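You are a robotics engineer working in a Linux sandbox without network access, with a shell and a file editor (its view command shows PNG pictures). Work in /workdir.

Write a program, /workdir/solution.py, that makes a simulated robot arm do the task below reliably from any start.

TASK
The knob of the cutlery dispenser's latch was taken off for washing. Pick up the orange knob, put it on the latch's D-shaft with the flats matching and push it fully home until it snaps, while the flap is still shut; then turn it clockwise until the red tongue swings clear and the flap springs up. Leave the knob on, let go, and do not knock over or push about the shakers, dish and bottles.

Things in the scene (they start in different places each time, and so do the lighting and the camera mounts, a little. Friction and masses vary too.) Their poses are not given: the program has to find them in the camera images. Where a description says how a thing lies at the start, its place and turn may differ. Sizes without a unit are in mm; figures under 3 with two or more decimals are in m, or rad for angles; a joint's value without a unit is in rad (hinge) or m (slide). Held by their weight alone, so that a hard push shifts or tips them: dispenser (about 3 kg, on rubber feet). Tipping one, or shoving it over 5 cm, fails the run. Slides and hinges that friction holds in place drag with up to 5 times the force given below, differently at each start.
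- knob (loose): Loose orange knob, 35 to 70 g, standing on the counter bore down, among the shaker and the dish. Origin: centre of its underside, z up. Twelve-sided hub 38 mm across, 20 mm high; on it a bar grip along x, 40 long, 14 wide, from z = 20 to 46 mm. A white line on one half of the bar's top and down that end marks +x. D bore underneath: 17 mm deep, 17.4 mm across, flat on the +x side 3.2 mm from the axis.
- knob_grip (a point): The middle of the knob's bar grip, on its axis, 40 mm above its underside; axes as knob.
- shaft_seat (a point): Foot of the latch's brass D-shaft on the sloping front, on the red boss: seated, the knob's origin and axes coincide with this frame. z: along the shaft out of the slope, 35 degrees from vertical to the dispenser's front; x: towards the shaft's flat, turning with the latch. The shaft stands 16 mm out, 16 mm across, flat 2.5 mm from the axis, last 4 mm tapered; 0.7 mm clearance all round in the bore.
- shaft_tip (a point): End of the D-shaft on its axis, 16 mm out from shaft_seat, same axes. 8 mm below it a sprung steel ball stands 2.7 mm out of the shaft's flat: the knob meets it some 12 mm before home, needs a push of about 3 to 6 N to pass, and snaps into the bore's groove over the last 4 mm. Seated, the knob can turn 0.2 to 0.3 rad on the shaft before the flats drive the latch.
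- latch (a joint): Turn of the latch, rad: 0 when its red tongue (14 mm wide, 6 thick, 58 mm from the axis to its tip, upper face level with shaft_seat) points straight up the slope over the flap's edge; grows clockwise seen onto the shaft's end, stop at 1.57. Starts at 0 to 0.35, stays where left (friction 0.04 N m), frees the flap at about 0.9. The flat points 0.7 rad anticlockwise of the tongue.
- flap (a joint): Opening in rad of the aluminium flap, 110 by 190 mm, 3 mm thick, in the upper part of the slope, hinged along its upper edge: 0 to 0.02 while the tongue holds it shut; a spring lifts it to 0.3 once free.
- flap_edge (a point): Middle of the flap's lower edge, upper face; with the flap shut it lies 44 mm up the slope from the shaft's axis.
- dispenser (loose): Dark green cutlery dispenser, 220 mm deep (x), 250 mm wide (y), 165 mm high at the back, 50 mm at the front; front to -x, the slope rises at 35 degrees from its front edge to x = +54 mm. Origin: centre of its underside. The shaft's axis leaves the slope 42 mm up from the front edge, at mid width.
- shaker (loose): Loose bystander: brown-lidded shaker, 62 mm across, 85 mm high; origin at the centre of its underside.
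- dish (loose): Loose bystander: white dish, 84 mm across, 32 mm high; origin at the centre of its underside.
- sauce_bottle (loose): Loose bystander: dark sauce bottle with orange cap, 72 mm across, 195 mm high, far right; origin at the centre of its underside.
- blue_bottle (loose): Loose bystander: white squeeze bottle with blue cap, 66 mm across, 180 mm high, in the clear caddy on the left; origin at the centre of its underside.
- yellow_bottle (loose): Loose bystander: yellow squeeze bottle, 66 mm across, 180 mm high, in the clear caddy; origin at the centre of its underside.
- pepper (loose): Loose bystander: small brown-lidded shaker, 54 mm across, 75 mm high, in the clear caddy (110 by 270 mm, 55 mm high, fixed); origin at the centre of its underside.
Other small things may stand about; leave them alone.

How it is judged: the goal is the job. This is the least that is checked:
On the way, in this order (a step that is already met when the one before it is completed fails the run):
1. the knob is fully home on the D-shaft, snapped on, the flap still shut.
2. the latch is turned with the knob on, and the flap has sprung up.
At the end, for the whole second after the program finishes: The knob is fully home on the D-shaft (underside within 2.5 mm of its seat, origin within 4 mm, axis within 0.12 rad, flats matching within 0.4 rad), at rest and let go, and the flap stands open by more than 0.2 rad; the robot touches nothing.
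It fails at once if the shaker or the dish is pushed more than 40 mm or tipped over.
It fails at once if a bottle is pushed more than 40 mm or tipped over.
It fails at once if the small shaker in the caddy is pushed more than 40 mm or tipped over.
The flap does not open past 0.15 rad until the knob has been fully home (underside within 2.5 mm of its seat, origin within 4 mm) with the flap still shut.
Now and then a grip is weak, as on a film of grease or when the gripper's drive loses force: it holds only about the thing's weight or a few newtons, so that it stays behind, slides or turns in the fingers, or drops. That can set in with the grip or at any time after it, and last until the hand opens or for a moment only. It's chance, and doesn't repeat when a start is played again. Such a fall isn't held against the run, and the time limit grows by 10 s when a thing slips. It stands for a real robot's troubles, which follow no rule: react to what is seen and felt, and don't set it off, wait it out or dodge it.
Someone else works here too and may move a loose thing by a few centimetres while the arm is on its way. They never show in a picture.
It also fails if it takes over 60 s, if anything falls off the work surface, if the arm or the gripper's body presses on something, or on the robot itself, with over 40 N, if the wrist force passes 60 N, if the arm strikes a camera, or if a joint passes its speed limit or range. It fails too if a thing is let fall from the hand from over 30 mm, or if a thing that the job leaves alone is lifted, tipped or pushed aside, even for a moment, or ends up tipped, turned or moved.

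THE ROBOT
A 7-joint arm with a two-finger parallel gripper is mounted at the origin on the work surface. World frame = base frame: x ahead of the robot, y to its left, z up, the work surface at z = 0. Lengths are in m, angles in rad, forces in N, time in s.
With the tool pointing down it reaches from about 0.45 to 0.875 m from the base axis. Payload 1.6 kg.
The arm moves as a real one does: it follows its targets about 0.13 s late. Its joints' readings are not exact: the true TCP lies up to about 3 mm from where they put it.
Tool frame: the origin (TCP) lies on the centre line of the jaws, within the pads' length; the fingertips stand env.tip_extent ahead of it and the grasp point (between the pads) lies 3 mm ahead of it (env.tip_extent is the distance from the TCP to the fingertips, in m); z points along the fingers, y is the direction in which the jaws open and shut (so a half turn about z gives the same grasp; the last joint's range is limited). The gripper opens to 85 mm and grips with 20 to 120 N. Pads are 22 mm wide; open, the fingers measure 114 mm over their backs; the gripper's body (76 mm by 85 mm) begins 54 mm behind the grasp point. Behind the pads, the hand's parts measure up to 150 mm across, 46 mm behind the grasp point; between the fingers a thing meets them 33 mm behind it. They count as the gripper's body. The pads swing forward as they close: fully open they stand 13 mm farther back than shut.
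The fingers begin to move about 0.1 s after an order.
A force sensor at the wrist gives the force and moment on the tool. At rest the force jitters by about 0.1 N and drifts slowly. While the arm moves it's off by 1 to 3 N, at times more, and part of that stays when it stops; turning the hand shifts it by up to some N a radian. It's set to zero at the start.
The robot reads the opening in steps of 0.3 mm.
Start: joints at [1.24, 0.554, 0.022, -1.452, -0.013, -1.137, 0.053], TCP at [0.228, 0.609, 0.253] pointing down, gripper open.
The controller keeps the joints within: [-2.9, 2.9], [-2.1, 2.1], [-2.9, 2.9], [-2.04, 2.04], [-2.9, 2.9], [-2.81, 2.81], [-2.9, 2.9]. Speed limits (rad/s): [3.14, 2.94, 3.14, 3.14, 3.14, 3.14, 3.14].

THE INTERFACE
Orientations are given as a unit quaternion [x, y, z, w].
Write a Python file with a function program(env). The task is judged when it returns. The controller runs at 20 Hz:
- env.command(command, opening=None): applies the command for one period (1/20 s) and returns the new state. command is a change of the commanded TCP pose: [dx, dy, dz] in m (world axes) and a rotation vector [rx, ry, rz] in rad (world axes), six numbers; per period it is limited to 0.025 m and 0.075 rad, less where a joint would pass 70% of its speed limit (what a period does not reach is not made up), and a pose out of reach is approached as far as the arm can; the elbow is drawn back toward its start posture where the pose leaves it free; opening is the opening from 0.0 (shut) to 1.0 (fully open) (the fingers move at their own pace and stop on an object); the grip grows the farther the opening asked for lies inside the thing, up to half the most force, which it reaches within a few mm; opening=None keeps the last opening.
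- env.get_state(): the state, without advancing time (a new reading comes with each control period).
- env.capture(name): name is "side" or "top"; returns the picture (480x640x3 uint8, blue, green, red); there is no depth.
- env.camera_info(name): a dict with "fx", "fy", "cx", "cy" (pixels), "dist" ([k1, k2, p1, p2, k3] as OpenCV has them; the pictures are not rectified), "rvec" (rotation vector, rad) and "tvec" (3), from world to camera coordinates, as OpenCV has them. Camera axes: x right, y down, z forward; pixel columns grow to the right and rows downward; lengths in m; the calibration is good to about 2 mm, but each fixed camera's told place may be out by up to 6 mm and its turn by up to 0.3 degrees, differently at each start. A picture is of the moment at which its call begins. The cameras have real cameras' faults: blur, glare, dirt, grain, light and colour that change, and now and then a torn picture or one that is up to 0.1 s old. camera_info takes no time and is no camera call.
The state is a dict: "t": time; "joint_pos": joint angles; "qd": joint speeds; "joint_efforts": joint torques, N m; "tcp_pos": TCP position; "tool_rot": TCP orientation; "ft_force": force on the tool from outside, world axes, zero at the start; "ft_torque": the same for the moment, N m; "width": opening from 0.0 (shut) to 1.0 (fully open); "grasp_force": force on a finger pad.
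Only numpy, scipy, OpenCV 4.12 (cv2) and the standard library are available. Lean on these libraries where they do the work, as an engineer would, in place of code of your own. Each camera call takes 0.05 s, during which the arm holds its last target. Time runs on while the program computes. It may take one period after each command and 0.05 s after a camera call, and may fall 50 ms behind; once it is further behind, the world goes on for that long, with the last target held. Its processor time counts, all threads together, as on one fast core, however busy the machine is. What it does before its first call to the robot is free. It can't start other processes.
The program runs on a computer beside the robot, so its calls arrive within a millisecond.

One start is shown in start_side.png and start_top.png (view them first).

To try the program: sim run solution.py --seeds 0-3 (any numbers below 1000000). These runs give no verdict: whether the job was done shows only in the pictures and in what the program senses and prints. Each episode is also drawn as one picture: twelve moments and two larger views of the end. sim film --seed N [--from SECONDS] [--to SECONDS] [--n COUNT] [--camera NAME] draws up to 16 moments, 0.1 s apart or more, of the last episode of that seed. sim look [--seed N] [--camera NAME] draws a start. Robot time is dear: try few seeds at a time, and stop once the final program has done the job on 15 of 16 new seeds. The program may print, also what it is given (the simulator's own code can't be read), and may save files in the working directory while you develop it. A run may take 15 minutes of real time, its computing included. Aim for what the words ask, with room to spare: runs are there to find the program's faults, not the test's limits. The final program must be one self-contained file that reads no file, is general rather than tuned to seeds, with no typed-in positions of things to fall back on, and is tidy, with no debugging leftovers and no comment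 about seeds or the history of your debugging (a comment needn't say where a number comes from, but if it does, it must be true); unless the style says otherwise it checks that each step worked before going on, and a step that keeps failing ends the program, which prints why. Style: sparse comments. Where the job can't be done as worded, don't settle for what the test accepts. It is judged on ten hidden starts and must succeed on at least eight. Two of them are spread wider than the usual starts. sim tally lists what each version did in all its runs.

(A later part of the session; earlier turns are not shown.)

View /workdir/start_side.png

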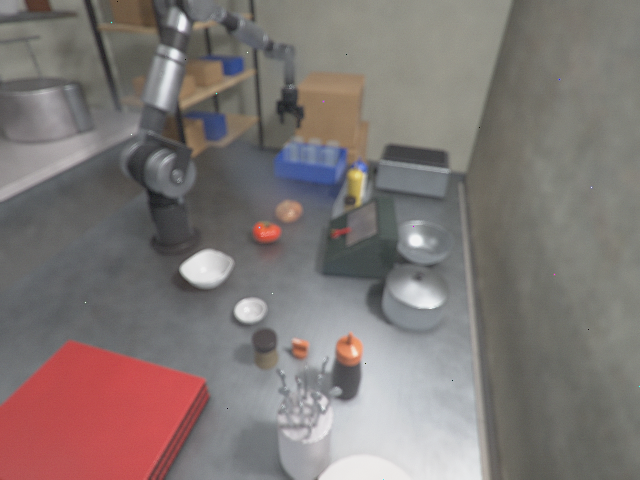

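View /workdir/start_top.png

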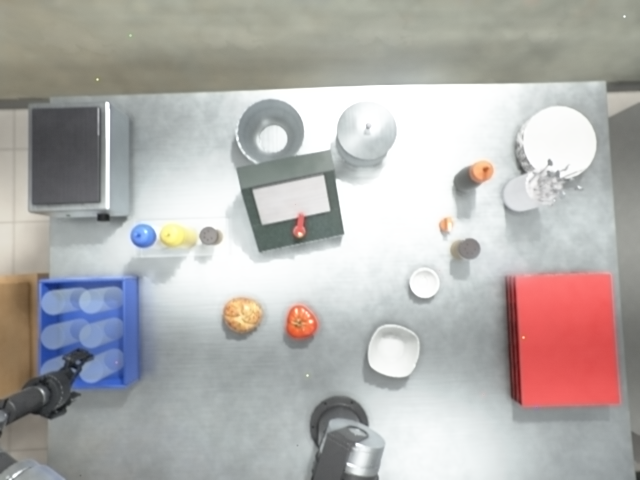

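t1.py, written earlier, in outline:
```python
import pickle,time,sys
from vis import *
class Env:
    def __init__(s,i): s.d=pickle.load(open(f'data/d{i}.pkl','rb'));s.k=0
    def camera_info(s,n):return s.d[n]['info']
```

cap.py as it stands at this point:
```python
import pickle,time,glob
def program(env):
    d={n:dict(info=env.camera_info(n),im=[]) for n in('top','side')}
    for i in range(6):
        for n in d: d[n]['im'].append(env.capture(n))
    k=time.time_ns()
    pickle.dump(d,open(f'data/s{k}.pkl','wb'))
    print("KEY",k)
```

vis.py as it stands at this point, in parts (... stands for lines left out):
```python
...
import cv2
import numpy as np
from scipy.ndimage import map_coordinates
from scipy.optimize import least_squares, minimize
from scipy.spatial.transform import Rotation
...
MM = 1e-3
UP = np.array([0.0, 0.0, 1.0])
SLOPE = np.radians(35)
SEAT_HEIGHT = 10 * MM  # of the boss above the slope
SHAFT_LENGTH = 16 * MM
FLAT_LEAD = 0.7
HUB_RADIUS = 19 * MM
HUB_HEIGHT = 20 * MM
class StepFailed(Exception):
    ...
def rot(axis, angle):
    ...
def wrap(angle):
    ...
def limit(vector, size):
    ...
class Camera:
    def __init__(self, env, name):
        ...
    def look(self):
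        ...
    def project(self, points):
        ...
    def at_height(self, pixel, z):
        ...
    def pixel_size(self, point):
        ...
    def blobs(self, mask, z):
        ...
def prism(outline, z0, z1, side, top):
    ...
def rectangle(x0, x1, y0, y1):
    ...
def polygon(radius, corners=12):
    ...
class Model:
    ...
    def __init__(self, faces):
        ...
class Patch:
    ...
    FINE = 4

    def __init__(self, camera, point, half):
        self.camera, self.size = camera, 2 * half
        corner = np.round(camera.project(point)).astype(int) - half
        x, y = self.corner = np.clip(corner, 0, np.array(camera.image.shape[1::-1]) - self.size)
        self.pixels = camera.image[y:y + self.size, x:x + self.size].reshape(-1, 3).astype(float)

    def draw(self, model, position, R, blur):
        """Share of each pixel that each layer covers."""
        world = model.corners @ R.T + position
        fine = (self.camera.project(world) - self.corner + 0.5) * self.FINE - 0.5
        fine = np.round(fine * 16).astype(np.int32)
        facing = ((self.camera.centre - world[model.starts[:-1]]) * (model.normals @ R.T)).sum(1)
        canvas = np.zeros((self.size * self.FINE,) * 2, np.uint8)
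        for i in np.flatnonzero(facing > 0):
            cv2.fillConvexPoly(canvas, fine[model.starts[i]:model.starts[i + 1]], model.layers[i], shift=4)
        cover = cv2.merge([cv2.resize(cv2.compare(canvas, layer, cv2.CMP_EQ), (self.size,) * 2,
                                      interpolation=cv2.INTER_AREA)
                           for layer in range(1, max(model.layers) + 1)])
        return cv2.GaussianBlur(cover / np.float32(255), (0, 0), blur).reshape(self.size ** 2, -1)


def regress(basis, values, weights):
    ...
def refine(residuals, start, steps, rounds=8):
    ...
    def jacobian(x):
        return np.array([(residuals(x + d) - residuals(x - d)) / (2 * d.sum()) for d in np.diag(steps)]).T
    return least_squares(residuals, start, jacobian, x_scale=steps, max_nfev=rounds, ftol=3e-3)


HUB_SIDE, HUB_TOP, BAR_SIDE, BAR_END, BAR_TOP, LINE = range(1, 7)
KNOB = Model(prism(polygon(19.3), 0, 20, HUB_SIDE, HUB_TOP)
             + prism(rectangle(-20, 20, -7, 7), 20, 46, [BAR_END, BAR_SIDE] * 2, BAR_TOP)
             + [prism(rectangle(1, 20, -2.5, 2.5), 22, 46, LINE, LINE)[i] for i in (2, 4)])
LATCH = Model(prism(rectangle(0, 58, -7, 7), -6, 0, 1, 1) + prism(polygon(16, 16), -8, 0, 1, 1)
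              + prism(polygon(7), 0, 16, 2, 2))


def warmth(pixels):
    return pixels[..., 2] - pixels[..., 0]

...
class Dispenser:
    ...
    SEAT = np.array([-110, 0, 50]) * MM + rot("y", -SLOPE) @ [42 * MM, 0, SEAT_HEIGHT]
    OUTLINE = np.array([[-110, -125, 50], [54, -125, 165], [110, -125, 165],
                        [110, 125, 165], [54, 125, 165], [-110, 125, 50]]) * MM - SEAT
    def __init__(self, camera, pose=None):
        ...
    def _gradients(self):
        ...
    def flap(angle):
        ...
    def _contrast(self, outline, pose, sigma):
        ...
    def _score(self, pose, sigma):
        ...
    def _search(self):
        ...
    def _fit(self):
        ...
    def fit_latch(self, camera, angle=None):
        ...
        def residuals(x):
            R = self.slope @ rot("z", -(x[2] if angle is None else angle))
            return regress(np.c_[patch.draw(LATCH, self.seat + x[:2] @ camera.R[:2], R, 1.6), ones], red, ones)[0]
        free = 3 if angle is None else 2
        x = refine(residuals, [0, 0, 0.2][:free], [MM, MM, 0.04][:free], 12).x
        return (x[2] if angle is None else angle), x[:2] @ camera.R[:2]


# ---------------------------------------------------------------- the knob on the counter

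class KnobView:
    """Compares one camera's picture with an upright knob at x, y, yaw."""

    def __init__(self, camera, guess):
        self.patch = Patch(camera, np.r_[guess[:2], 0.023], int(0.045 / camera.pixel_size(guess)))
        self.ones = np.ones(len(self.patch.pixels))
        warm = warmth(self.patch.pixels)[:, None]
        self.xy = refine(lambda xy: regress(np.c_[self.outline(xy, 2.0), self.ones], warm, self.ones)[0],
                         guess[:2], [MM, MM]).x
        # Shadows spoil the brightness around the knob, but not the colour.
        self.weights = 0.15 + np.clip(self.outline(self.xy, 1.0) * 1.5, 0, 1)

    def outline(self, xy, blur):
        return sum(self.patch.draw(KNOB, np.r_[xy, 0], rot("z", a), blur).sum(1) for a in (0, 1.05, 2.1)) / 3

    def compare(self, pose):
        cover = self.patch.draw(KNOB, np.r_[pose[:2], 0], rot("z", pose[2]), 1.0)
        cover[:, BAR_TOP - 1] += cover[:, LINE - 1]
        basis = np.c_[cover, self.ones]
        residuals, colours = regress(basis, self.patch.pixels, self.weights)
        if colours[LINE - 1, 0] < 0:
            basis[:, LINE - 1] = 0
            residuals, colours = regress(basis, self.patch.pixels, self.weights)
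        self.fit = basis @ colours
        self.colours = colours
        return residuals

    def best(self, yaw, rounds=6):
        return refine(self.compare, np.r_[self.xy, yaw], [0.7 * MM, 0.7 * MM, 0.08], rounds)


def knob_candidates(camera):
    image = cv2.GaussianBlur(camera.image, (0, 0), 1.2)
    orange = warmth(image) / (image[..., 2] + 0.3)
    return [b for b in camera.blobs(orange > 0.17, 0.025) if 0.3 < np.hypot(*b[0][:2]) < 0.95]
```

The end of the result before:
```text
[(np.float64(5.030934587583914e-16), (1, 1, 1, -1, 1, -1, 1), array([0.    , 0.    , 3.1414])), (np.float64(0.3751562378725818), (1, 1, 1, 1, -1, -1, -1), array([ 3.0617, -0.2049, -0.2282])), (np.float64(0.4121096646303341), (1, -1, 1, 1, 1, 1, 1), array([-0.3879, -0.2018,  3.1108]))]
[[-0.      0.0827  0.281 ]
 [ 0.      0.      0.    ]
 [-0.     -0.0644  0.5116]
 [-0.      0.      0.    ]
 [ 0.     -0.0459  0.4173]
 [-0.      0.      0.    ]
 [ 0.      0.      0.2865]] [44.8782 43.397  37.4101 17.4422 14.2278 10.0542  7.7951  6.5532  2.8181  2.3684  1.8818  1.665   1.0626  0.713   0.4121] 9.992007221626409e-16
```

```bash
cd /workdir; cat > a2.py <<'E'
from t1 import *
ds=[]
for i in range(12):
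    top=Camera(Env(i),'top');top.look();ds.append(Dispenser(top))
for ph in (0,35,40,45,50,55):
    o=[]
    for d in ds:
        r=[]
        for th,h in((d.latch,.04),(d.latch,0),(1.35,0)):
            S=d.slope@rot('z',.7-th);w=d.seat+S[:,2]*(.047+h)+S@rot('y',np.radians(ph))[:,2]*.2865
            r.append(np.linalg.norm(w-[0,0,.281]))
        o.append(r)
    print(ph);print(np.array(o).T)
T=[]
for i in (3,6,7,11):
    top=ds[i].camera;u=top.project(ds[i].seat).astype(int);im=top.image[u[1]-28:u[1]+12,u[0]-20:u[0]+20]
    T.append(np.hstack([cv2.resize(cv2.normalize(c,None,0,255,cv2.NORM_MINMAX).astype(np.uint8),(280,280),interpolation=0) for c in(im[...,0],im[...,1],im[...,2],im[...,2]-im[...,1],im[...,2]-im[...,0])]))
cv2.imwrite('z.png',np.vstack(T))
E
python3 a2.py
```

View /workdir/z.png

```text
0
[[0.36  0.343 0.354 0.303 0.309 0.324 0.344 0.38  0.333 0.371 0.351 0.347]
 [0.374 0.356 0.363 0.315 0.322 0.337 0.357 0.391 0.346 0.385 0.363 0.354]
 [0.374 0.356 0.363 0.315 0.322 0.337 0.357 0.391 0.346 0.385 0.363 0.354]]
35
[[0.517 0.492 0.524 0.459 0.464 0.487 0.517 0.552 0.499 0.525 0.522 0.517]
 [0.531 0.506 0.535 0.472 0.476 0.5   0.529 0.563 0.512 0.539 0.534 0.526]
 [0.524 0.512 0.454 0.462 0.473 0.49  0.481 0.481 0.492 0.543 0.479 0.43 ]]
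40
[[0.539 0.514 0.547 0.481 0.486 0.51  0.54  0.575 0.522 0.547 0.545 0.539]
 [0.554 0.528 0.558 0.495 0.499 0.524 0.553 0.586 0.536 0.562 0.558 0.549]
 [0.547 0.535 0.471 0.485 0.496 0.513 0.502 0.499 0.514 0.566 0.498 0.445]]
45
[[0.561 0.536 0.569 0.503 0.507 0.532 0.562 0.597 0.545 0.569 0.568 0.561]
 [0.576 0.55  0.581 0.517 0.521 0.547 0.576 0.609 0.559 0.584 0.581 0.572]
 [0.569 0.558 0.489 0.506 0.518 0.535 0.522 0.516 0.536 0.588 0.518 0.462]]
50
[[0.583 0.557 0.59  0.524 0.528 0.554 0.584 0.618 0.566 0.59  0.589 0.582]
 [0.598 0.572 0.603 0.539 0.543 0.569 0.599 0.632 0.581 0.606 0.603 0.594]
 [0.591 0.58  0.506 0.528 0.54  0.557 0.542 0.534 0.557 0.611 0.538 0.479]]
55
[[0.604 0.577 0.61  0.545 0.549 0.575 0.605 0.639 0.587 0.611 0.61  0.602]
 [0.62  0.593 0.624 0.56  0.565 0.591 0.621 0.653 0.603 0.628 0.625 0.614]
 [0.612 0.601 0.525 0.549 0.561 0.579 0.563 0.552 0.578 0.632 0.557 0.496]]
```

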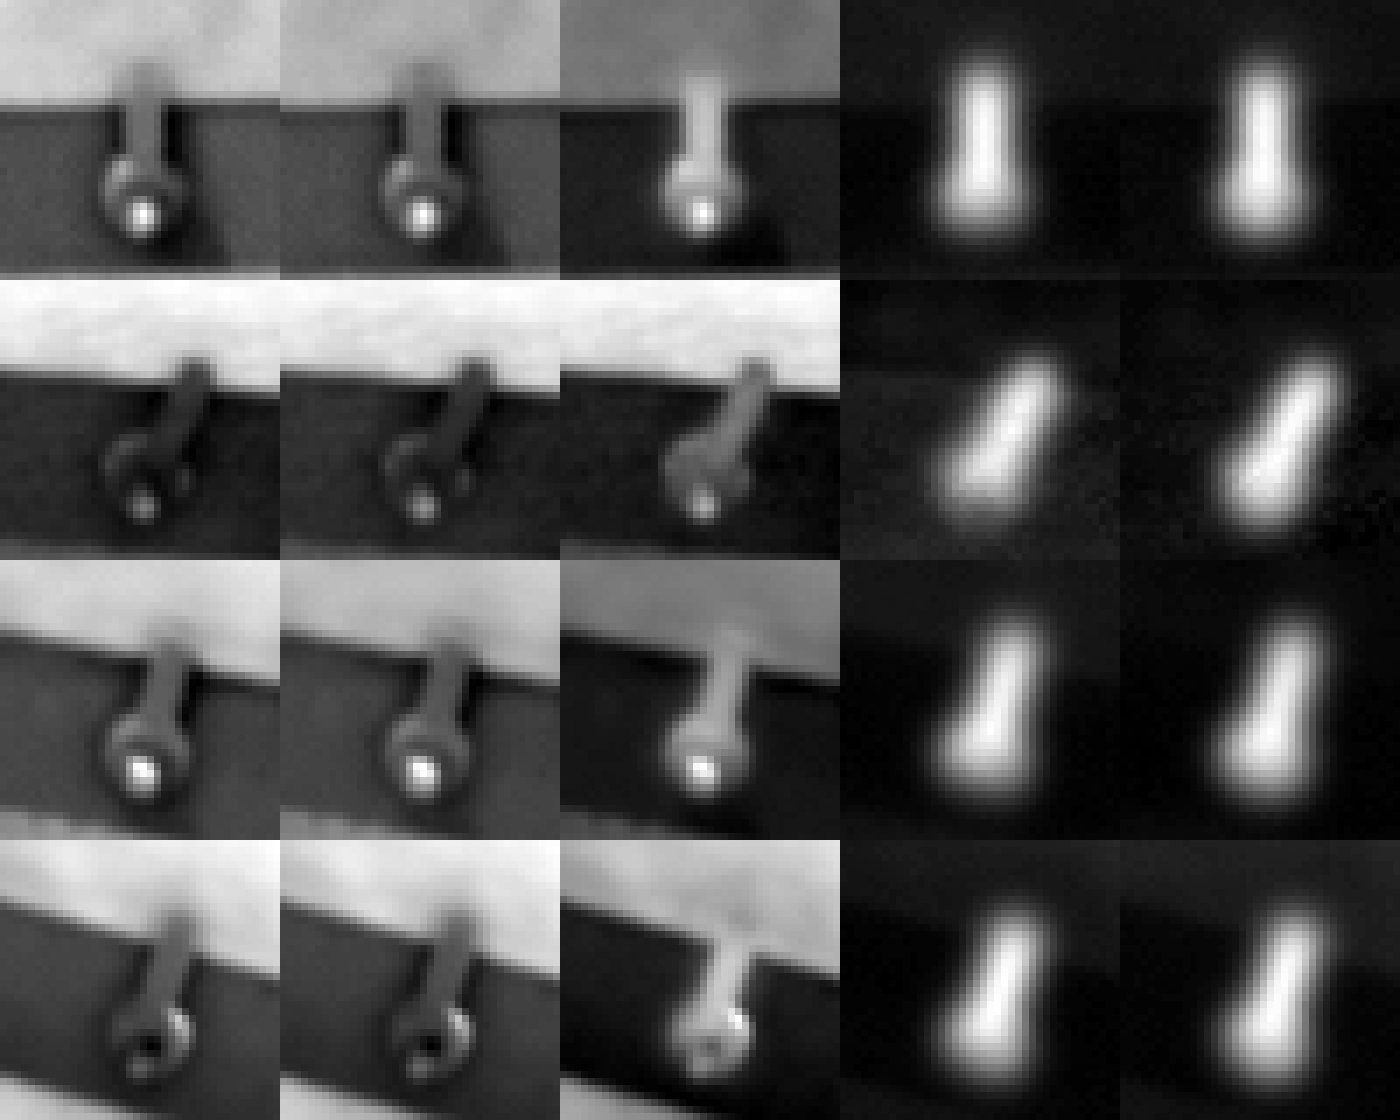

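```bash
cd /workdir; sed -i 's/range(6)/range(3)/' cap.py
sim run cap.py --seeds 12-35 > o.txt; awk '/^seed/{s=$2;sub(":","",s)} /KEY/{system("mv data/s"$2".pkl data/d"s".pkl")}' o.txt; ls data | wc -l
cat > t2.py <<'E'
from t1 import *
LUMA=np.array([.114,.587,.299])
def cov(v,pose,blur):return v.patch.draw(KNOB,np.r_[pose[:2],0],rot('z',pose[2]),blur)
def lum(v,pose,blur=.9):
    c=cov(v,pose,blur);c[:,BAR_TOP-1]+=c[:,LINE-1];B=np.c_[c,v.ones];Y=v.patch.pixels@LUMA[:,None]
    r,k=regress(B,Y,v.weights)
    if k[LINE-1,0]<0:B[:,LINE-1]=0;r,k=regress(B,Y,v.weights)
    return r
def chr_(v,pose):
    c=cov(v,pose,1.9);B=np.c_[c[:,[0,2,3]].sum(1),c[:,[1,4]].sum(1),v.ones]
    return regress(B,warmth(v.patch.pixels)[:,None],v.ones)[0]
def sat(cam,pose):
    o=[]
    for s in(1,-1):
        P=np.c_[s*np.linspace(6,15,6),np.zeros(6),np.full(6,46)]*MM@rot('z',pose[2]).T+np.r_[pose[:2],0];u=cam.project(P)
        c=np.mean([cv2.getRectSubPix(cam.image,(1,1),tuple(p))[0,0] for p in u],0);o.append(c[0]/c[2])
    return o[0]-o[1]
T=[]
for i in range(36):
    e=Env(i);top,side=Camera(e,'top'),Camera(e,'side');top.look();side.look();d=Dispenser(top)
    c=[b for b in knob_candidates(top) if np.linalg.norm((b[0]-d.seat)[:2])>.06]
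    b=min(c,key=lambda b:abs(b[1]-.045)+.02*b[2]);v=KnobView(top,b[0])
    f=sorted([refine(lambda x:lum(v,x),np.r_[v.xy-d.shift[:2],y],[.7*MM,.7*MM,.08]) for y in np.arange(8)*np.pi/4],key=lambda r:r.cost)[0]
    o=refine(lambda x:lum(v,x),f.x+[0,0,np.pi],[.7*MM,.7*MM,.08])
    cc=[refine(lambda x:chr_(v,np.r_[x,r.x[2]]),v.xy,[MM,MM]) for r in(f,o)]
    print(i,d.pose,'%.2f %.2f'%(d.score,d.latch),d.shift[:2]*1e3,'| size %.0f %.1f'%(b[1]*1e3,b[2]),f.x[:2],'yaw %.2f  lum %.2f chr %.2f sat %.3f %.3f'%(wrap(f.x[2]),np.log(o.cost/f.cost),np.log(cc[1].cost/cc[0].cost),sat(top,f.x),-sat(top,o.x)),(cc[0].x-f.x[:2])*1e3)
    n=v.patch.size;im=cv2.resize(np.clip(v.patch.pixels.reshape(n,n,3)/v.patch.pixels.max()*255,0,255).astype(np.uint8),(210,210),interpolation=cv2.INTER_CUBIC)
    P=np.c_[[[-20,-7],[20,-7],[28,0],[20,7],[-20,7]],[46]*5]*MM@rot('z',f.x[2]).T+np.r_[f.x[:2],0]
    cv2.polylines(im,[((top.project(P)-v.patch.corner+.5)*210/n).astype(np.int32)],True,(0,255,0));cv2.putText(im,str(i),(3,18),0,.6,(255,0,0),2);T.append(im)
cv2.imwrite('z.png',np.vstack([np.hstack(T[i:i+9]) for i in range(0,36,9)]))
E
OMP_NUM_THREADS=1 python3 t2.py
```

View /workdir/z.png

```text
38
0 [0.547 0.107 0.197] 1.91 0.17 [2.327 1.755] | size 44 1.2 [ 0.625 -0.186] yaw 2.65  lum 0.54 chr 0.08 sat 0.017 -0.007 [-0.754  3.649]
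1 [0.527 0.113 0.265] 1.91 0.13 [1.327 0.532] | size 45 1.1 [ 0.386 -0.273] yaw 2.87  lum 0.47 chr 0.75 sat 0.079 0.078 [-2.53  -1.277]
2 [ 0.518  0.081 -0.246] 2.13 0.22 [2.342 0.05 ] | size 45 1.1 [ 0.546 -0.122] yaw -2.30  lum 0.05 chr -0.65 sat -0.090 -0.091 [-0.506 -3.612]
3 [0.495 0.046 0.052] 2.16 0.07 [3.064 1.487] | size 46 1.1 [ 0.478 -0.175] yaw -0.46  lum 0.28 chr 0.93 sat 0.177 0.210 [ 0.388 -0.327]
4 [0.503 0.032 0.067] 2.23 0.11 [0.532 0.421] | size 45 1.0 [ 0.624 -0.343] yaw -2.39  lum 0.76 chr 1.07 sat 0.122 0.122 [-1.021 -4.292]
5 [0.519 0.024 0.073] 1.87 0.33 [1.973 0.13 ] | size 48 1.3 [ 0.551 -0.402] yaw 0.81  lum 0.64 chr 0.65 sat 0.056 0.063 [2.602 0.521]
6 [ 0.53   0.069 -0.072] 2.43 0.35 [-1.601  0.132] | size 43 1.1 [ 0.653 -0.296] yaw -0.13  lum 0.64 chr 0.92 sat 0.215 0.227 [-1.216 -2.095]
7 [ 0.537  0.131 -0.158] 2.16 0.13 [3.372 0.954] | size 45 1.0 [ 0.607 -0.229] yaw -1.19  lum 0.18 chr 1.24 sat 0.251 0.264 [2.356 1.166]
8 [0.517 0.113 0.17 ] 2.28 0.29 [ 0.639 -1.008] | size 44 1.1 [ 0.542 -0.366] yaw 0.05  lum 0.32 chr 0.34 sat 0.169 0.171 [-2.211 -6.495]
9 [0.566 0.047 0.166] 1.87 0.25 [2.038 0.768] | size 43 1.1 [ 0.482 -0.096] yaw -3.11  lum 0.27 chr 0.64 sat 0.108 0.108 [-0.733 -0.736]
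10 [ 0.533  0.06  -0.141] 2.02 0.17 [-0.344  0.156] | size 48 1.3 [ 0.612 -0.341] yaw 3.09  lum 0.62 chr 0.71 sat 0.119 0.157 [-0.634 -1.287]
11 [ 0.495  0.102 -0.274] 1.81 0.05 [1.589 0.001] | size 32 1.2 [ 0.529 -0.148] yaw -1.44  lum 0.32 chr 1.07 sat 0.153 0.164 [-3.522 -0.878]
12 [ 0.51   0.144 -0.197] 2.39 0.13 [ 2.619 -0.749] | size 40 1.1 [ 0.689 -0.196] yaw 2.51  lum 0.04 chr -0.03 sat 0.031 0.040 [-2.339 -2.117]
13 [0.496 0.116 0.181] 2.05 0.20 [2.078 1.418] | size 45 1.4 [ 0.53  -0.418] yaw 2.46  lum 0.41 chr 0.24 sat 0.045 0.045 [0.067 1.907]
14 [0.554 0.054 0.223] 1.70 0.22 [ 2.036 -0.266] | size 40 1.1 [ 0.492 -0.101] yaw 1.53  lum 0.22 chr 0.06 sat 0.047 0.047 [3.917 2.021]
15 [ 0.503  0.062 -0.027] 2.24 0.10 [ 3.343 -0.742] | size 34 1.1 [ 0.502 -0.139] yaw -2.91  lum 0.12 chr 0.16 sat 0.119 0.112 [ 1.51  -3.129]
16 [ 0.53   0.076 -0.089] 2.11 0.21 [ 2.387 -1.239] | size 30 1.0 [ 0.509 -0.307] yaw -0.15  lum 0.05 chr 0.39 sat 0.110 0.110 [-1.061 -2.696]
17 [0.529 0.1   0.069] 1.92 0.10 [1.712 0.898] | size 48 1.2 [ 0.588 -0.221] yaw 2.38  lum 0.68 chr 0.26 sat 0.017 -0.006 [-1.445  1.48 ]
18 [ 0.524  0.124 -0.249] 2.19 0.31 [ 1.826 -1.846] | size 44 1.1 [ 0.553 -0.316] yaw 0.31  lum 1.02 chr 0.55 sat 0.137 0.144 [ 0.593 -1.185]
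19 [ 0.527  0.149 -0.258] 2.29 0.11 [ 2.703 -0.674] | size 72 1.2 [ 0.771 -0.384] yaw 1.51  lum 0.09 chr 0.05 sat 0.146 0.144 [ -3.882 -15.604]
20 [0.51  0.071 0.015] 2.29 0.14 [ 1.034 -0.949] | size 43 1.1 [ 0.555 -0.113] yaw -2.15  lum 0.67 chr 0.78 sat 0.106 0.106 [-1.228 -3.207]
21 [ 0.538  0.068 -0.052] 1.70 0.11 [3.905 0.534] | size 47 1.1 [ 0.697 -0.116] yaw -1.84  lum 0.09 chr 1.02 sat 0.192 0.193 [2.958 1.051]
22 [0.516 0.041 0.082] 2.21 0.17 [2.525 0.104] | size 45 1.1 [ 0.535 -0.325] yaw -0.39  lum -0.26 chr 0.59 sat 0.232 0.382 [6.649 1.357]
23 [0.495 0.095 0.07 ] 2.29 0.22 [ 2.895 -0.718] | size 43 1.1 [ 0.471 -0.124] yaw -0.73  lum 0.66 chr 0.97 sat 0.125 0.134 [ 3.419 -2.125]
24 [0.509 0.078 0.007] 2.43 0.21 [2.243 0.426] | size 51 1.2 [ 0.495 -0.351] yaw 3.08  lum 0.41 chr 1.07 sat 0.152 0.137 [-1.041 -3.367]
25 [ 0.495  0.037 -0.074] 2.12 0.02 [3.13  0.029] | size 41 1.1 [ 0.485 -0.252] yaw -1.60  lum 0.06 chr 1.01 sat 0.189 0.189 [ 3.787 -0.53 ]
26 [0.522 0.045 0.12 ] 2.22 0.28 [ 0.424 -0.503] | size 44 1.1 [ 0.456 -0.343] yaw -1.40  lum 0.14 chr 0.91 sat 0.249 0.250 [-3.797  0.727]
27 [ 0.551  0.067 -0.104] 1.73 0.33 [ 0.964 -0.623] | size 45 1.2 [ 0.639 -0.261] yaw 3.10  lum 0.46 chr 0.42 sat 0.114 0.127 [ 1.138 -0.032]
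28 [0.516 0.09  0.049] 2.17 0.26 [ 2.215 -0.454] | size 43 1.2 [ 0.525 -0.303] yaw 1.79  lum 0.17 chr -0.06 sat 0.009 0.009 [1.455 1.94 ]
29 [ 0.492  0.092 -0.137] 2.32 0.06 [3.638 0.526] | size 49 1.1 [ 0.567 -0.42 ] yaw -2.23  lum 0.56 chr 1.39 sat 0.247 0.271 [ 0.679 -0.867]
30 [0.501 0.067 0.058] 2.34 0.27 [ 2.481 -0.927] | size 34 1.1 [ 0.527 -0.254] yaw -0.37  lum 0.04 chr 0.44 sat 0.136 0.126 [ 0.667 -7.523]
31 [ 0.527  0.133 -0.049] 2.24 0.29 [ 1.034 -0.955] | size 43 1.0 [ 0.553 -0.231] yaw -2.26  lum 0.59 chr 1.05 sat 0.146 0.146 [-1.502 -2.978]
32 [ 0.5    0.105 -0.106] 2.05 0.25 [2.237 0.402] | size 44 1.0 [ 0.377 -0.228] yaw -0.47  lum 0.26 chr 0.76 sat 0.109 0.177 [ 0.826 -1.256]
33 [ 0.525  0.1   -0.149] 2.05 0.21 [0.381 0.118] | size 45 1.1 [ 0.544 -0.158] yaw 1.69  lum 0.57 chr 0.43 sat 0.054 0.014 [-1.459  1.624]
34 [0.487 0.106 0.091] 2.43 0.18 [ 2.015 -0.252] | size 44 1.2 [ 0.474 -0.323] yaw 0.76  lum 0.09 chr 0.03 sat 0.025 0.024 [2.15 0.26]
35 [0.519 0.055 0.268] 2.29 0.05 [0.071 0.461] | size 49 1.2 [ 0.483 -0.475] yaw 1.46  lum 0.49 chr -0.02 sat 0.008 0.034 [-1.229  2.187]
```

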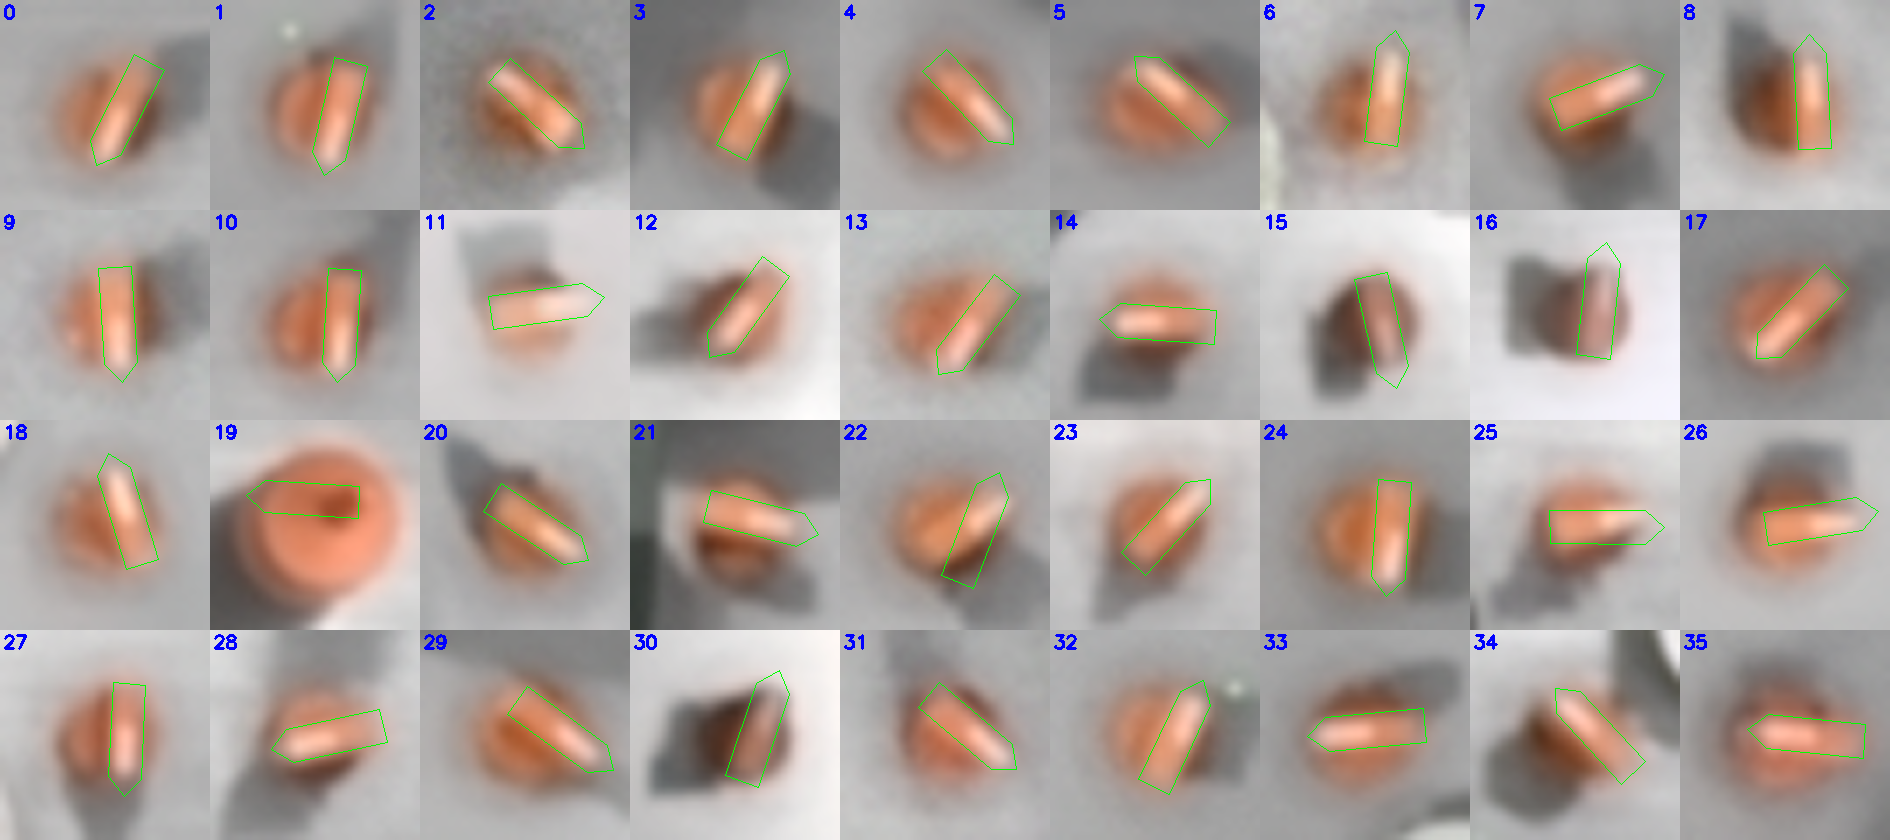

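```bash
cd /workdir; python3 - <<'E'
s=open('vis.py').read()
s=s[:s.index('# ---------------------------------------------------------------- the knob on the counter')]
s=s.replace('''    def draw(self, model, position, R, blur):''','''    def blur(self, layers, sigma):
        square = np.ascontiguousarray(layers).reshape(self.size, self.size, -1)
        return cv2.GaussianBlur(square, (0, 0), sigma).reshape(self.size ** 2, -1)

    def colour_misfit(self, orange):
        """Colour is blurred more than brightness, and shading dims both alike."""
        basis = self.blur(np.c_[orange * self.grey[:, 0], orange, self.grey], 1.7)
        return regress(np.c_[basis, self.ones], self.warm, self.ones)[0]

    def draw(self, model, position, R, blur):''')
s=s.replace('''reshape(-1, 3).astype(float)
''','''reshape(-1, 3).astype(float)
        self.grey = self.pixels @ [[0.114], [0.587], [0.299]]
        self.warm = warmth(self.pixels)[:, None]
        self.ones = np.ones(self.size ** 2)
''')
s=s.replace("return cv2.GaussianBlur(cover / np.float32(255), (0, 0), blur).reshape(self.size ** 2, -1)","return self.blur(cover / np.float32(255), blur)")
s=s.replace("polygon(16, 16)","polygon(14, 16)")
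s+='''# ---------------------------------------------------------------- the knob on the counter

def spot_knob(camera, seat):
    """Rough place of the most knob-like orange spot."""
    image = cv2.GaussianBlur(camera.image, (0, 0), 2)
    warm = warmth(image)
    ring = cv2.circle(np.zeros((29, 29), np.uint8), (14, 14), 13, 1)
    stands_out = warm - cv2.dilate(warm, ring)
    peaks = np.argwhere((stands_out == cv2.dilate(stands_out, np.ones((15, 15)))) & (stands_out > 0.05))
    spots = []
    for v, u in peaks:
        point = camera.at_height((u, v), 0.025)
        if not 0.3 < np.hypot(*point[:2]) < 0.95 or np.linalg.norm(camera.project(seat) - (u, v)) < 22:
            continue
        window = cv2.getRectSubPix(image, (29, 29), (float(u), float(v)))
        tint = window - np.median(window[ring > 0], 0)
        inside = warmth(tint) > 0.5 * warmth(tint)[14, 14]
        blue, green, red = tint[inside].mean(0)
        size = 2 * np.sqrt(inside.sum() / np.pi) * camera.pixel_size(point)
        if 0.022 < size < 0.052 and 0.15 < (green - blue) / (red - blue) < 0.6:
            spots.append((stands_out[v, u] * np.exp(-((size - 0.038) / 0.012) ** 2), point))
    return max(spots, key=lambda spot: spot[0])[1] if spots else None


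class KnobView:
    """Compares one camera's picture with an upright knob at x, y, yaw."""

    def __init__(self, camera, near):
        centre = np.r_[near[:2], 0.023]
        self.patch = patch = Patch(camera, centre, int(0.042 / camera.pixel_size(centre)))
        self.xy = refine(lambda xy: patch.colour_misfit(self._outline(xy)), near[:2], [MM, MM]).x
        # Shadows spoil the brightness around the knob.
        self.weights = 0.15 + np.clip(1.5 * self._outline(self.xy), 0, 1)

    def _outline(self, xy):
        return sum(self.patch.draw(KNOB, np.r_[xy, 0], rot("z", a), 0.9).sum(1) for a in (0, 1.05, 2.1)) / 3

    def _misfits(self, pose):
        patch = self.patch
        cover = patch.draw(KNOB, np.r_[pose[:2], 0], rot("z", pose[2]), 0.9)
        colour = patch.colour_misfit(cover[:, :LINE - 1].sum(1))
        cover[:, BAR_TOP - 1] += cover[:, LINE - 1]
        grey, shades = regress(np.c_[cover, patch.ones], patch.grey, self.weights)
        if shades[LINE - 1] < 0:
            grey, _ = regress(np.c_[cover[:, :LINE - 1], patch.ones], patch.grey, self.weights)
        return grey, colour

    def fit(self, yaw):
        """(log misfit, pose) nearest to the given yaw."""
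        def residuals(pose):
            grey, colour = self._misfits(pose)
            return np.r_[grey, 3 * colour]
        pose = refine(residuals, np.r_[self.xy, yaw], [0.7 * MM, 0.7 * MM, 0.08]).x
        return sum(np.log(r @ r) for r in self._misfits(pose)), pose
'''
open('vis.py','w').write(s)
E
cat > t2.py <<'E'
from t1 import *
T=[]
for i in range(36):
    e=Env(i);top,side=Camera(e,'top'),Camera(e,'side');top.look();side.look();d=Dispenser(top)
    t=time.time();p=spot_knob(top,d.seat)
    if p is None:print(i,'NONE');T.append(T[-1]*0);continue
    v=KnobView(top,p);F=sorted([v.fit(y) for y in np.arange(8)*np.pi/4],key=lambda r:r[0]);c,f=F[0];o=[r for r in F if abs(wrap(r[1][2]-f[2]))>.5][0];t=time.time()-t
    sh=d.fit_latch(side,d.latch)[1]
    s=KnobView(side,f);a,b=s.fit(f[2]),s.fit(f[2]+np.pi)
    print(i,d.shift[:2]*1e3,f,(v.xy-f[:2])*1e3,'c %.2f margin %.2f (%.2f) t %.2f | side %.2f dyaw %.2f'%(c,o[0]-c,wrap(o[1][2]-f[2]),t,b[0]-a[0],a[1][2]-f[2]),(a[1]-f)[:2]*1e3, 'R %.3f'%(np.sum(v._misfits(f)[1]**2)/v.patch.warm.var()/len(v.patch.ones)))
    n=v.patch.size;im=cv2.resize(np.clip(v.patch.pixels.reshape(n,n,3)/v.patch.pixels.max()*255,0,255).astype(np.uint8),(210,210),interpolation=cv2.INTER_CUBIC)
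    P=np.c_[[[-20,-7],[20,-7],[28,0],[20,7],[-20,7]],[46]*5]*MM@rot('z',f[2]).T+np.r_[f[:2],0]
    cv2.polylines(im,[((top.project(P)-v.patch.corner+.5)*210/n).astype(np.int32)],True,(0,255,0));cv2.putText(im,str(i),(3,18),0,.6,(255,0,0),2);T.append(im)
cv2.imwrite('z.png',np.vstack([np.hstack(T[i:i+9]) for i in range(0,36,9)]))
E
OMP_NUM_THREADS=1 python3 t2.py
```

View /workdir/z.png

```text
0 [1.315 1.854] [ 0.624 -0.184  2.75 ] [2.611 0.419] c -0.04 margin 1.21 (3.13) t 0.16 | side 0.04 dyaw 0.03 [-3.871  2.504] R 0.019
1 [0.402 0.469] [ 0.384 -0.274  2.914] [1.462 0.882] c -0.95 margin 1.90 (2.63) t 0.18 | side -0.03 dyaw 0.05 [ 5.873 -6.041] R 0.011
2 [1.113 0.524] [ 0.547 -0.122  0.899] [-2.11 -1.53] c -1.59 margin 0.97 (3.03) t 0.16 | side 0.92 dyaw 0.04 [-2.547  4.128] R 0.015
3 [2.301 1.416] [ 0.478 -0.176 -0.421] [-0.418  1.725] c -0.19 margin 1.61 (-1.14) t 0.16 | side 1.45 dyaw -0.10 [3.797 1.685] R 0.010
4 [-0.692  0.439] [ 0.622 -0.347  3.833] [-0.324  1.374] c -0.40 margin 1.26 (2.48) t 0.17 | side 0.71 dyaw 0.06 [2.88  0.192] R 0.020
5 [1.039 0.753] [ 0.553 -0.401  0.904] [-2.511 -0.942] c -0.56 margin 1.58 (-2.94) t 0.17 | side 0.01 dyaw -0.19 [-5.286 18.863] R 0.015
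6 [-2.487  0.716] [ 0.652 -0.298 -0.063] [-0.83   0.885] c -1.31 margin 2.03 (-2.28) t 0.17 | side 0.06 dyaw 0.81 [14.306 16.283] R 0.021
7 [2.652 1.191] [ 0.608 -0.229  5.174] [-0.328  1.133] c 0.03 margin 1.27 (1.08) t 0.17 | side 0.09 dyaw 0.53 [  2.312 -21.173] R 0.010
8 [-0.412 -0.808] [ 0.541 -0.367  0.035] [-1.86   0.566] c -0.52 margin 1.69 (-2.69) t 0.17 | side 1.18 dyaw -0.01 [-2.006 -1.959] R 0.020
9 [1.145 1.067] [ 0.481 -0.097  3.168] [1.671 1.242] c -0.66 margin 1.53 (3.07) t 0.17 | side -0.00 dyaw -0.17 [-7.923  0.236] R 0.011
10 [-1.058  0.494] [ 0.612 -0.341  3.095] [1.581 1.402] c -0.67 margin 1.70 (2.80) t 0.18 | side 0.43 dyaw -0.13 [-0.817  8.387] R 0.013
11 [0.591 0.348] [ 0.527 -0.149  4.915] [-1.436  0.865] c -1.74 margin 1.06 (-0.75) t 0.15 | side 0.96 dyaw 0.00 [6.724 2.89 ] R 0.016
12 [ 1.476 -0.407] [ 0.689 -0.197  2.467] [ 1.541 -2.735] c 0.17 margin 0.46 (3.13) t 0.14 | side 1.81 dyaw -0.05 [-5.513 -1.102] R 0.029
13 [1.138 1.582] [ 0.53  -0.416  2.62 ] [2.575 0.305] c -1.18 margin 1.00 (2.90) t 0.16 | side 1.09 dyaw -0.13 [-8.341 -0.25 ] R 0.018
14 [ 1.105 -0.209] [ 0.493 -0.099  1.558] [ 1.102 -2.448] c 0.90 margin 1.03 (-3.10) t 0.16 | side 1.34 dyaw 0.27 [ 1.488 -5.876] R 0.016
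15 [ 2.159 -0.596] [ 0.502 -0.14   3.319] [2.314 0.156] c -0.39 margin 1.66 (2.96) t 0.14 | side 1.22 dyaw 0.14 [ 1.338 -1.562] R 0.025
16 [ 1.906 -1.019] [ 0.509 -0.307  6.034] [-0.924  0.714] c 0.87 margin 1.11 (-2.80) t 0.15 | side 0.81 dyaw 0.04 [ 3.513 -0.581] R 0.038
17 [0.584 1.095] [ 0.586 -0.22   2.37 ] [ 2.058 -0.657] c -1.21 margin 1.69 (3.10) t 0.17 | side -0.07 dyaw 0.00 [7.764 1.766] R 0.013
18 [ 0.417 -1.19 ] [ 0.553 -0.317  0.241] [-1.479  0.703] c -1.69 margin 1.66 (-2.78) t 0.18 | side 0.94 dyaw 0.09 [-2.548  4.331] R 0.016
19 [ 1.774 -0.349] [0.561 0.355 2.814] [-1.211 -5.826] c -2.14 margin 0.00 (3.14) t 0.19 | side -0.07 dyaw 1.02 [ 7.249 -2.428] R 0.226
20 [ 0.24  -0.895] [ 0.554 -0.115  4.15 ] [-0.32   0.644] c -1.60 margin 1.98 (1.15) t 0.15 | side 1.34 dyaw 0.12 [ 1.878 -1.115] R 0.012
21 [3.397 0.782] [ 0.699 -0.115  4.347] [-0.48   1.677] c -0.60 margin 1.92 (3.11) t 0.13 | side 0.95 dyaw 0.23 [-10.369  -4.93 ] R 0.011
22 [0.806 0.414] [ 0.541 -0.324  5.166] [-0.106  1.288] c -0.46 margin 0.66 (0.82) t 0.17 | side 0.98 dyaw 0.08 [-2.373  5.179] R 0.011
23 [ 2.114 -0.409] [ 0.473 -0.126  5.52 ] [0.985 0.834] c -0.82 margin 1.75 (-1.55) t 0.15 | side 0.64 dyaw -0.09 [-5.381  0.224] R 0.013
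24 [1.199 0.56 ] [ 0.493 -0.353  2.996] [1.79  0.767] c -0.62 margin 1.61 (2.80) t 0.18 | side 1.07 dyaw -0.16 [  4.351 -15.598] R 0.012
25 [2.107 0.163] [ 0.487 -0.253  4.786] [0.276 1.208] c 0.18 margin 0.15 (0.64) t 0.17 | side 1.05 dyaw 0.18 [4.568 6.949] R 0.013
26 [-0.783 -0.151] [ 0.455 -0.342  4.783] [-0.194  1.296] c 0.23 margin 0.52 (0.54) t 0.17 | side 0.25 dyaw -0.04 [ 6.296 -2.756] R 0.018
27 [0.104 0.025] [ 0.64  -0.261  3.17 ] [3.058 0.586] c -1.43 margin 1.54 (2.86) t 0.17 | side 1.26 dyaw 0.00 [-8.228  4.013] R 0.012
28 [ 1.732 -0.036] [ 0.525 -0.301  1.809] [ 2.179 -2.824] c 0.48 margin 0.65 (2.91) t 0.15 | side 1.64 dyaw 0.11 [ 1.209 -4.532] R 0.020
29 [2.501 0.832] [ 0.568 -0.421  3.988] [-0.631  1.356] c -0.91 margin 1.84 (2.41) t 0.17 | side -0.04 dyaw 0.36 [-1.509  2.193] R 0.015
30 [ 1.741 -0.667] [ 0.528 -0.254 -0.394] [-0.325  0.277] c 1.43 margin 0.58 (-3.10) t 0.18 | side 1.45 dyaw -0.07 [ 5.046 -0.951] R 0.073
31 [-0.225 -0.488] [ 0.551 -0.232  4.059] [-0.858  0.871] c -0.77 margin 1.78 (2.35) t 0.16 | side 0.03 dyaw -0.10 [-19.71    8.938] R 0.014
32 [1.632 0.987] [ 0.378 -0.229  5.801] [-0.244  1.664] c -1.29 margin 1.75 (-2.81) t 0.18 | side 0.42 dyaw -0.00 [-0.111 -1.428] R 0.009
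33 [-0.175  0.402] [ 0.543 -0.156  1.635] [-0.872 -2.227] c -0.45 margin 1.52 (-3.07) t 0.16 | side 1.06 dyaw 0.23 [ 2.496 -3.091] R 0.014
34 [ 1.119 -0.192] [ 0.476 -0.322  0.767] [-2.382 -1.511] c 0.59 margin 0.38 (-3.09) t 0.17 | side 0.86 dyaw -0.05 [ 1.42  11.726] R 0.025
35 [-1.157  0.066] [ 0.483 -0.474  1.437] [-1.795 -3.766] c -0.39 margin 1.02 (-3.01) t 0.18 | side 1.26 dyaw 0.21 [-0.604  0.614] R 0.028
```

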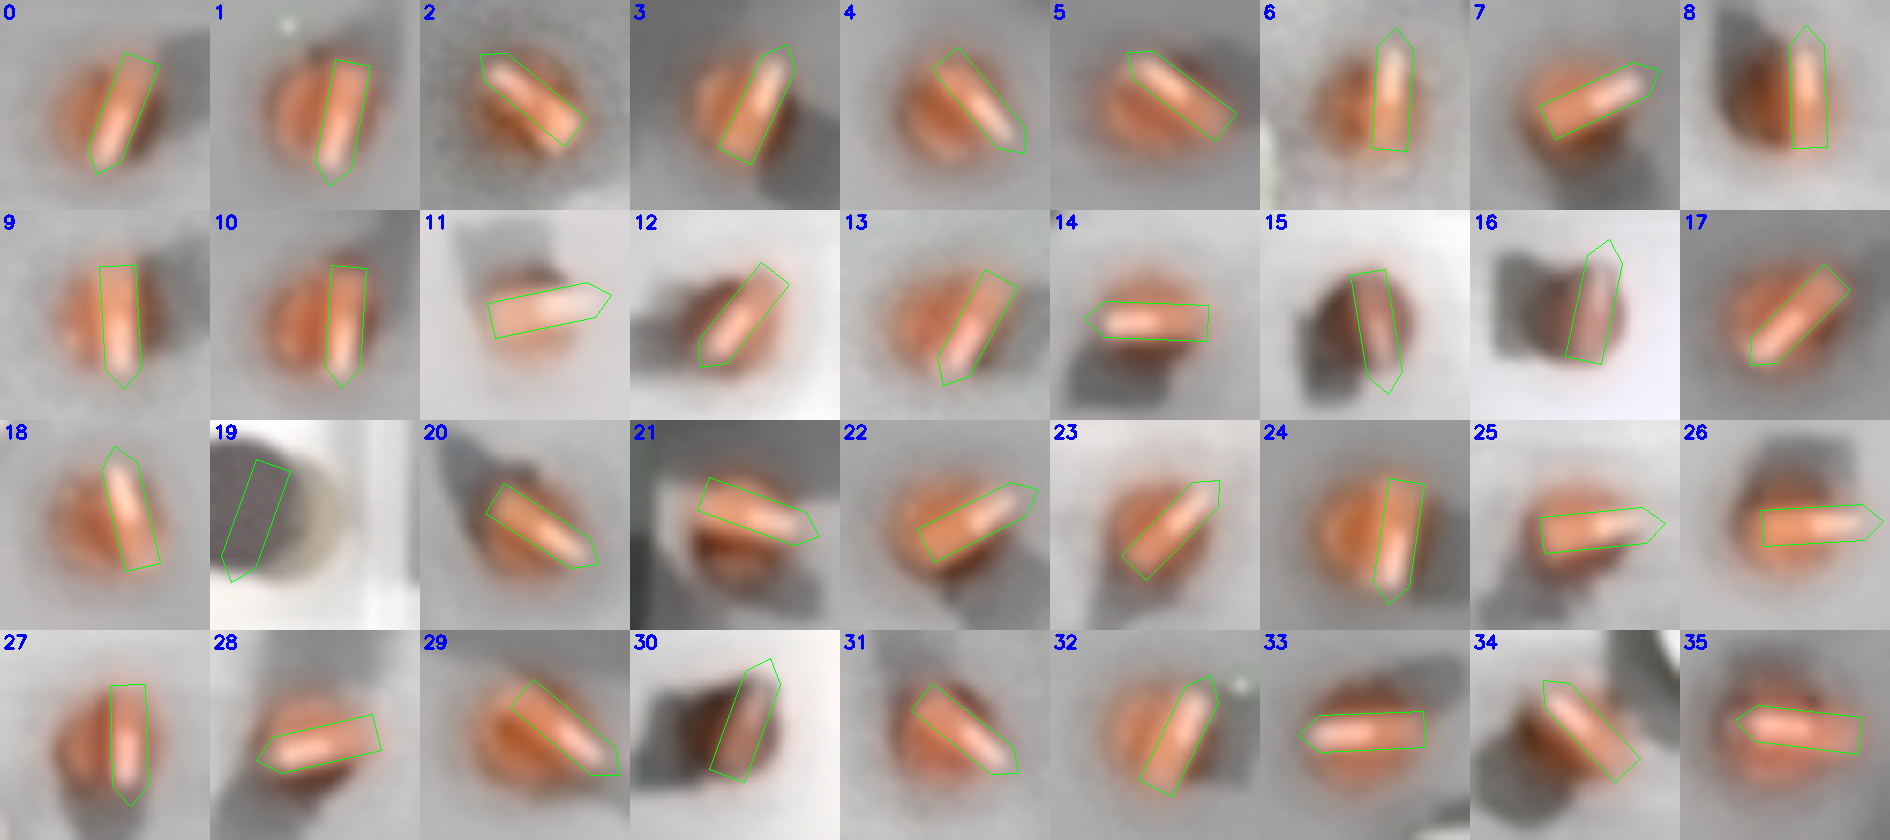

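```bash
cd /workdir; cat > a3.py <<'E'
from t1 import *
T=[]
for i in (19,21,35):
    e=Env(i);T.append(np.vstack([e.d[n]['im'][0] for n in('top','side')]))
cv2.imwrite('z.png',np.hstack(T))
E
python3 a3.py
```

View /workdir/z.png

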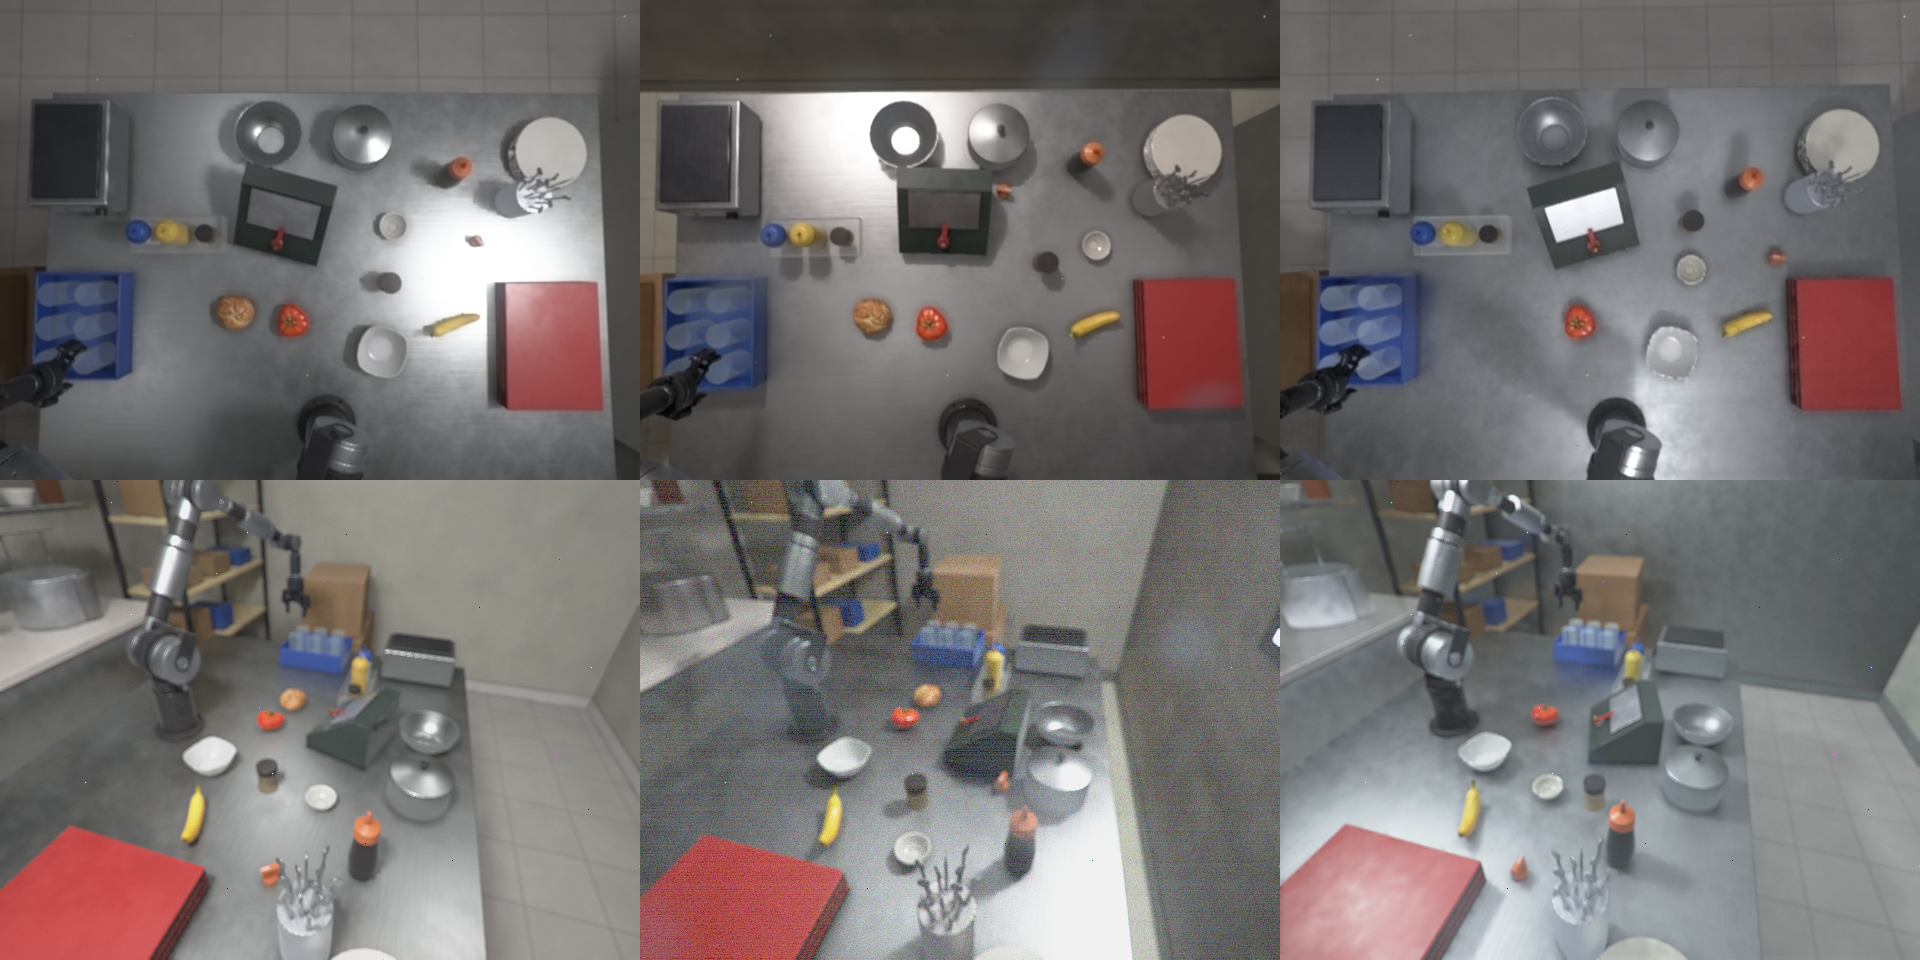

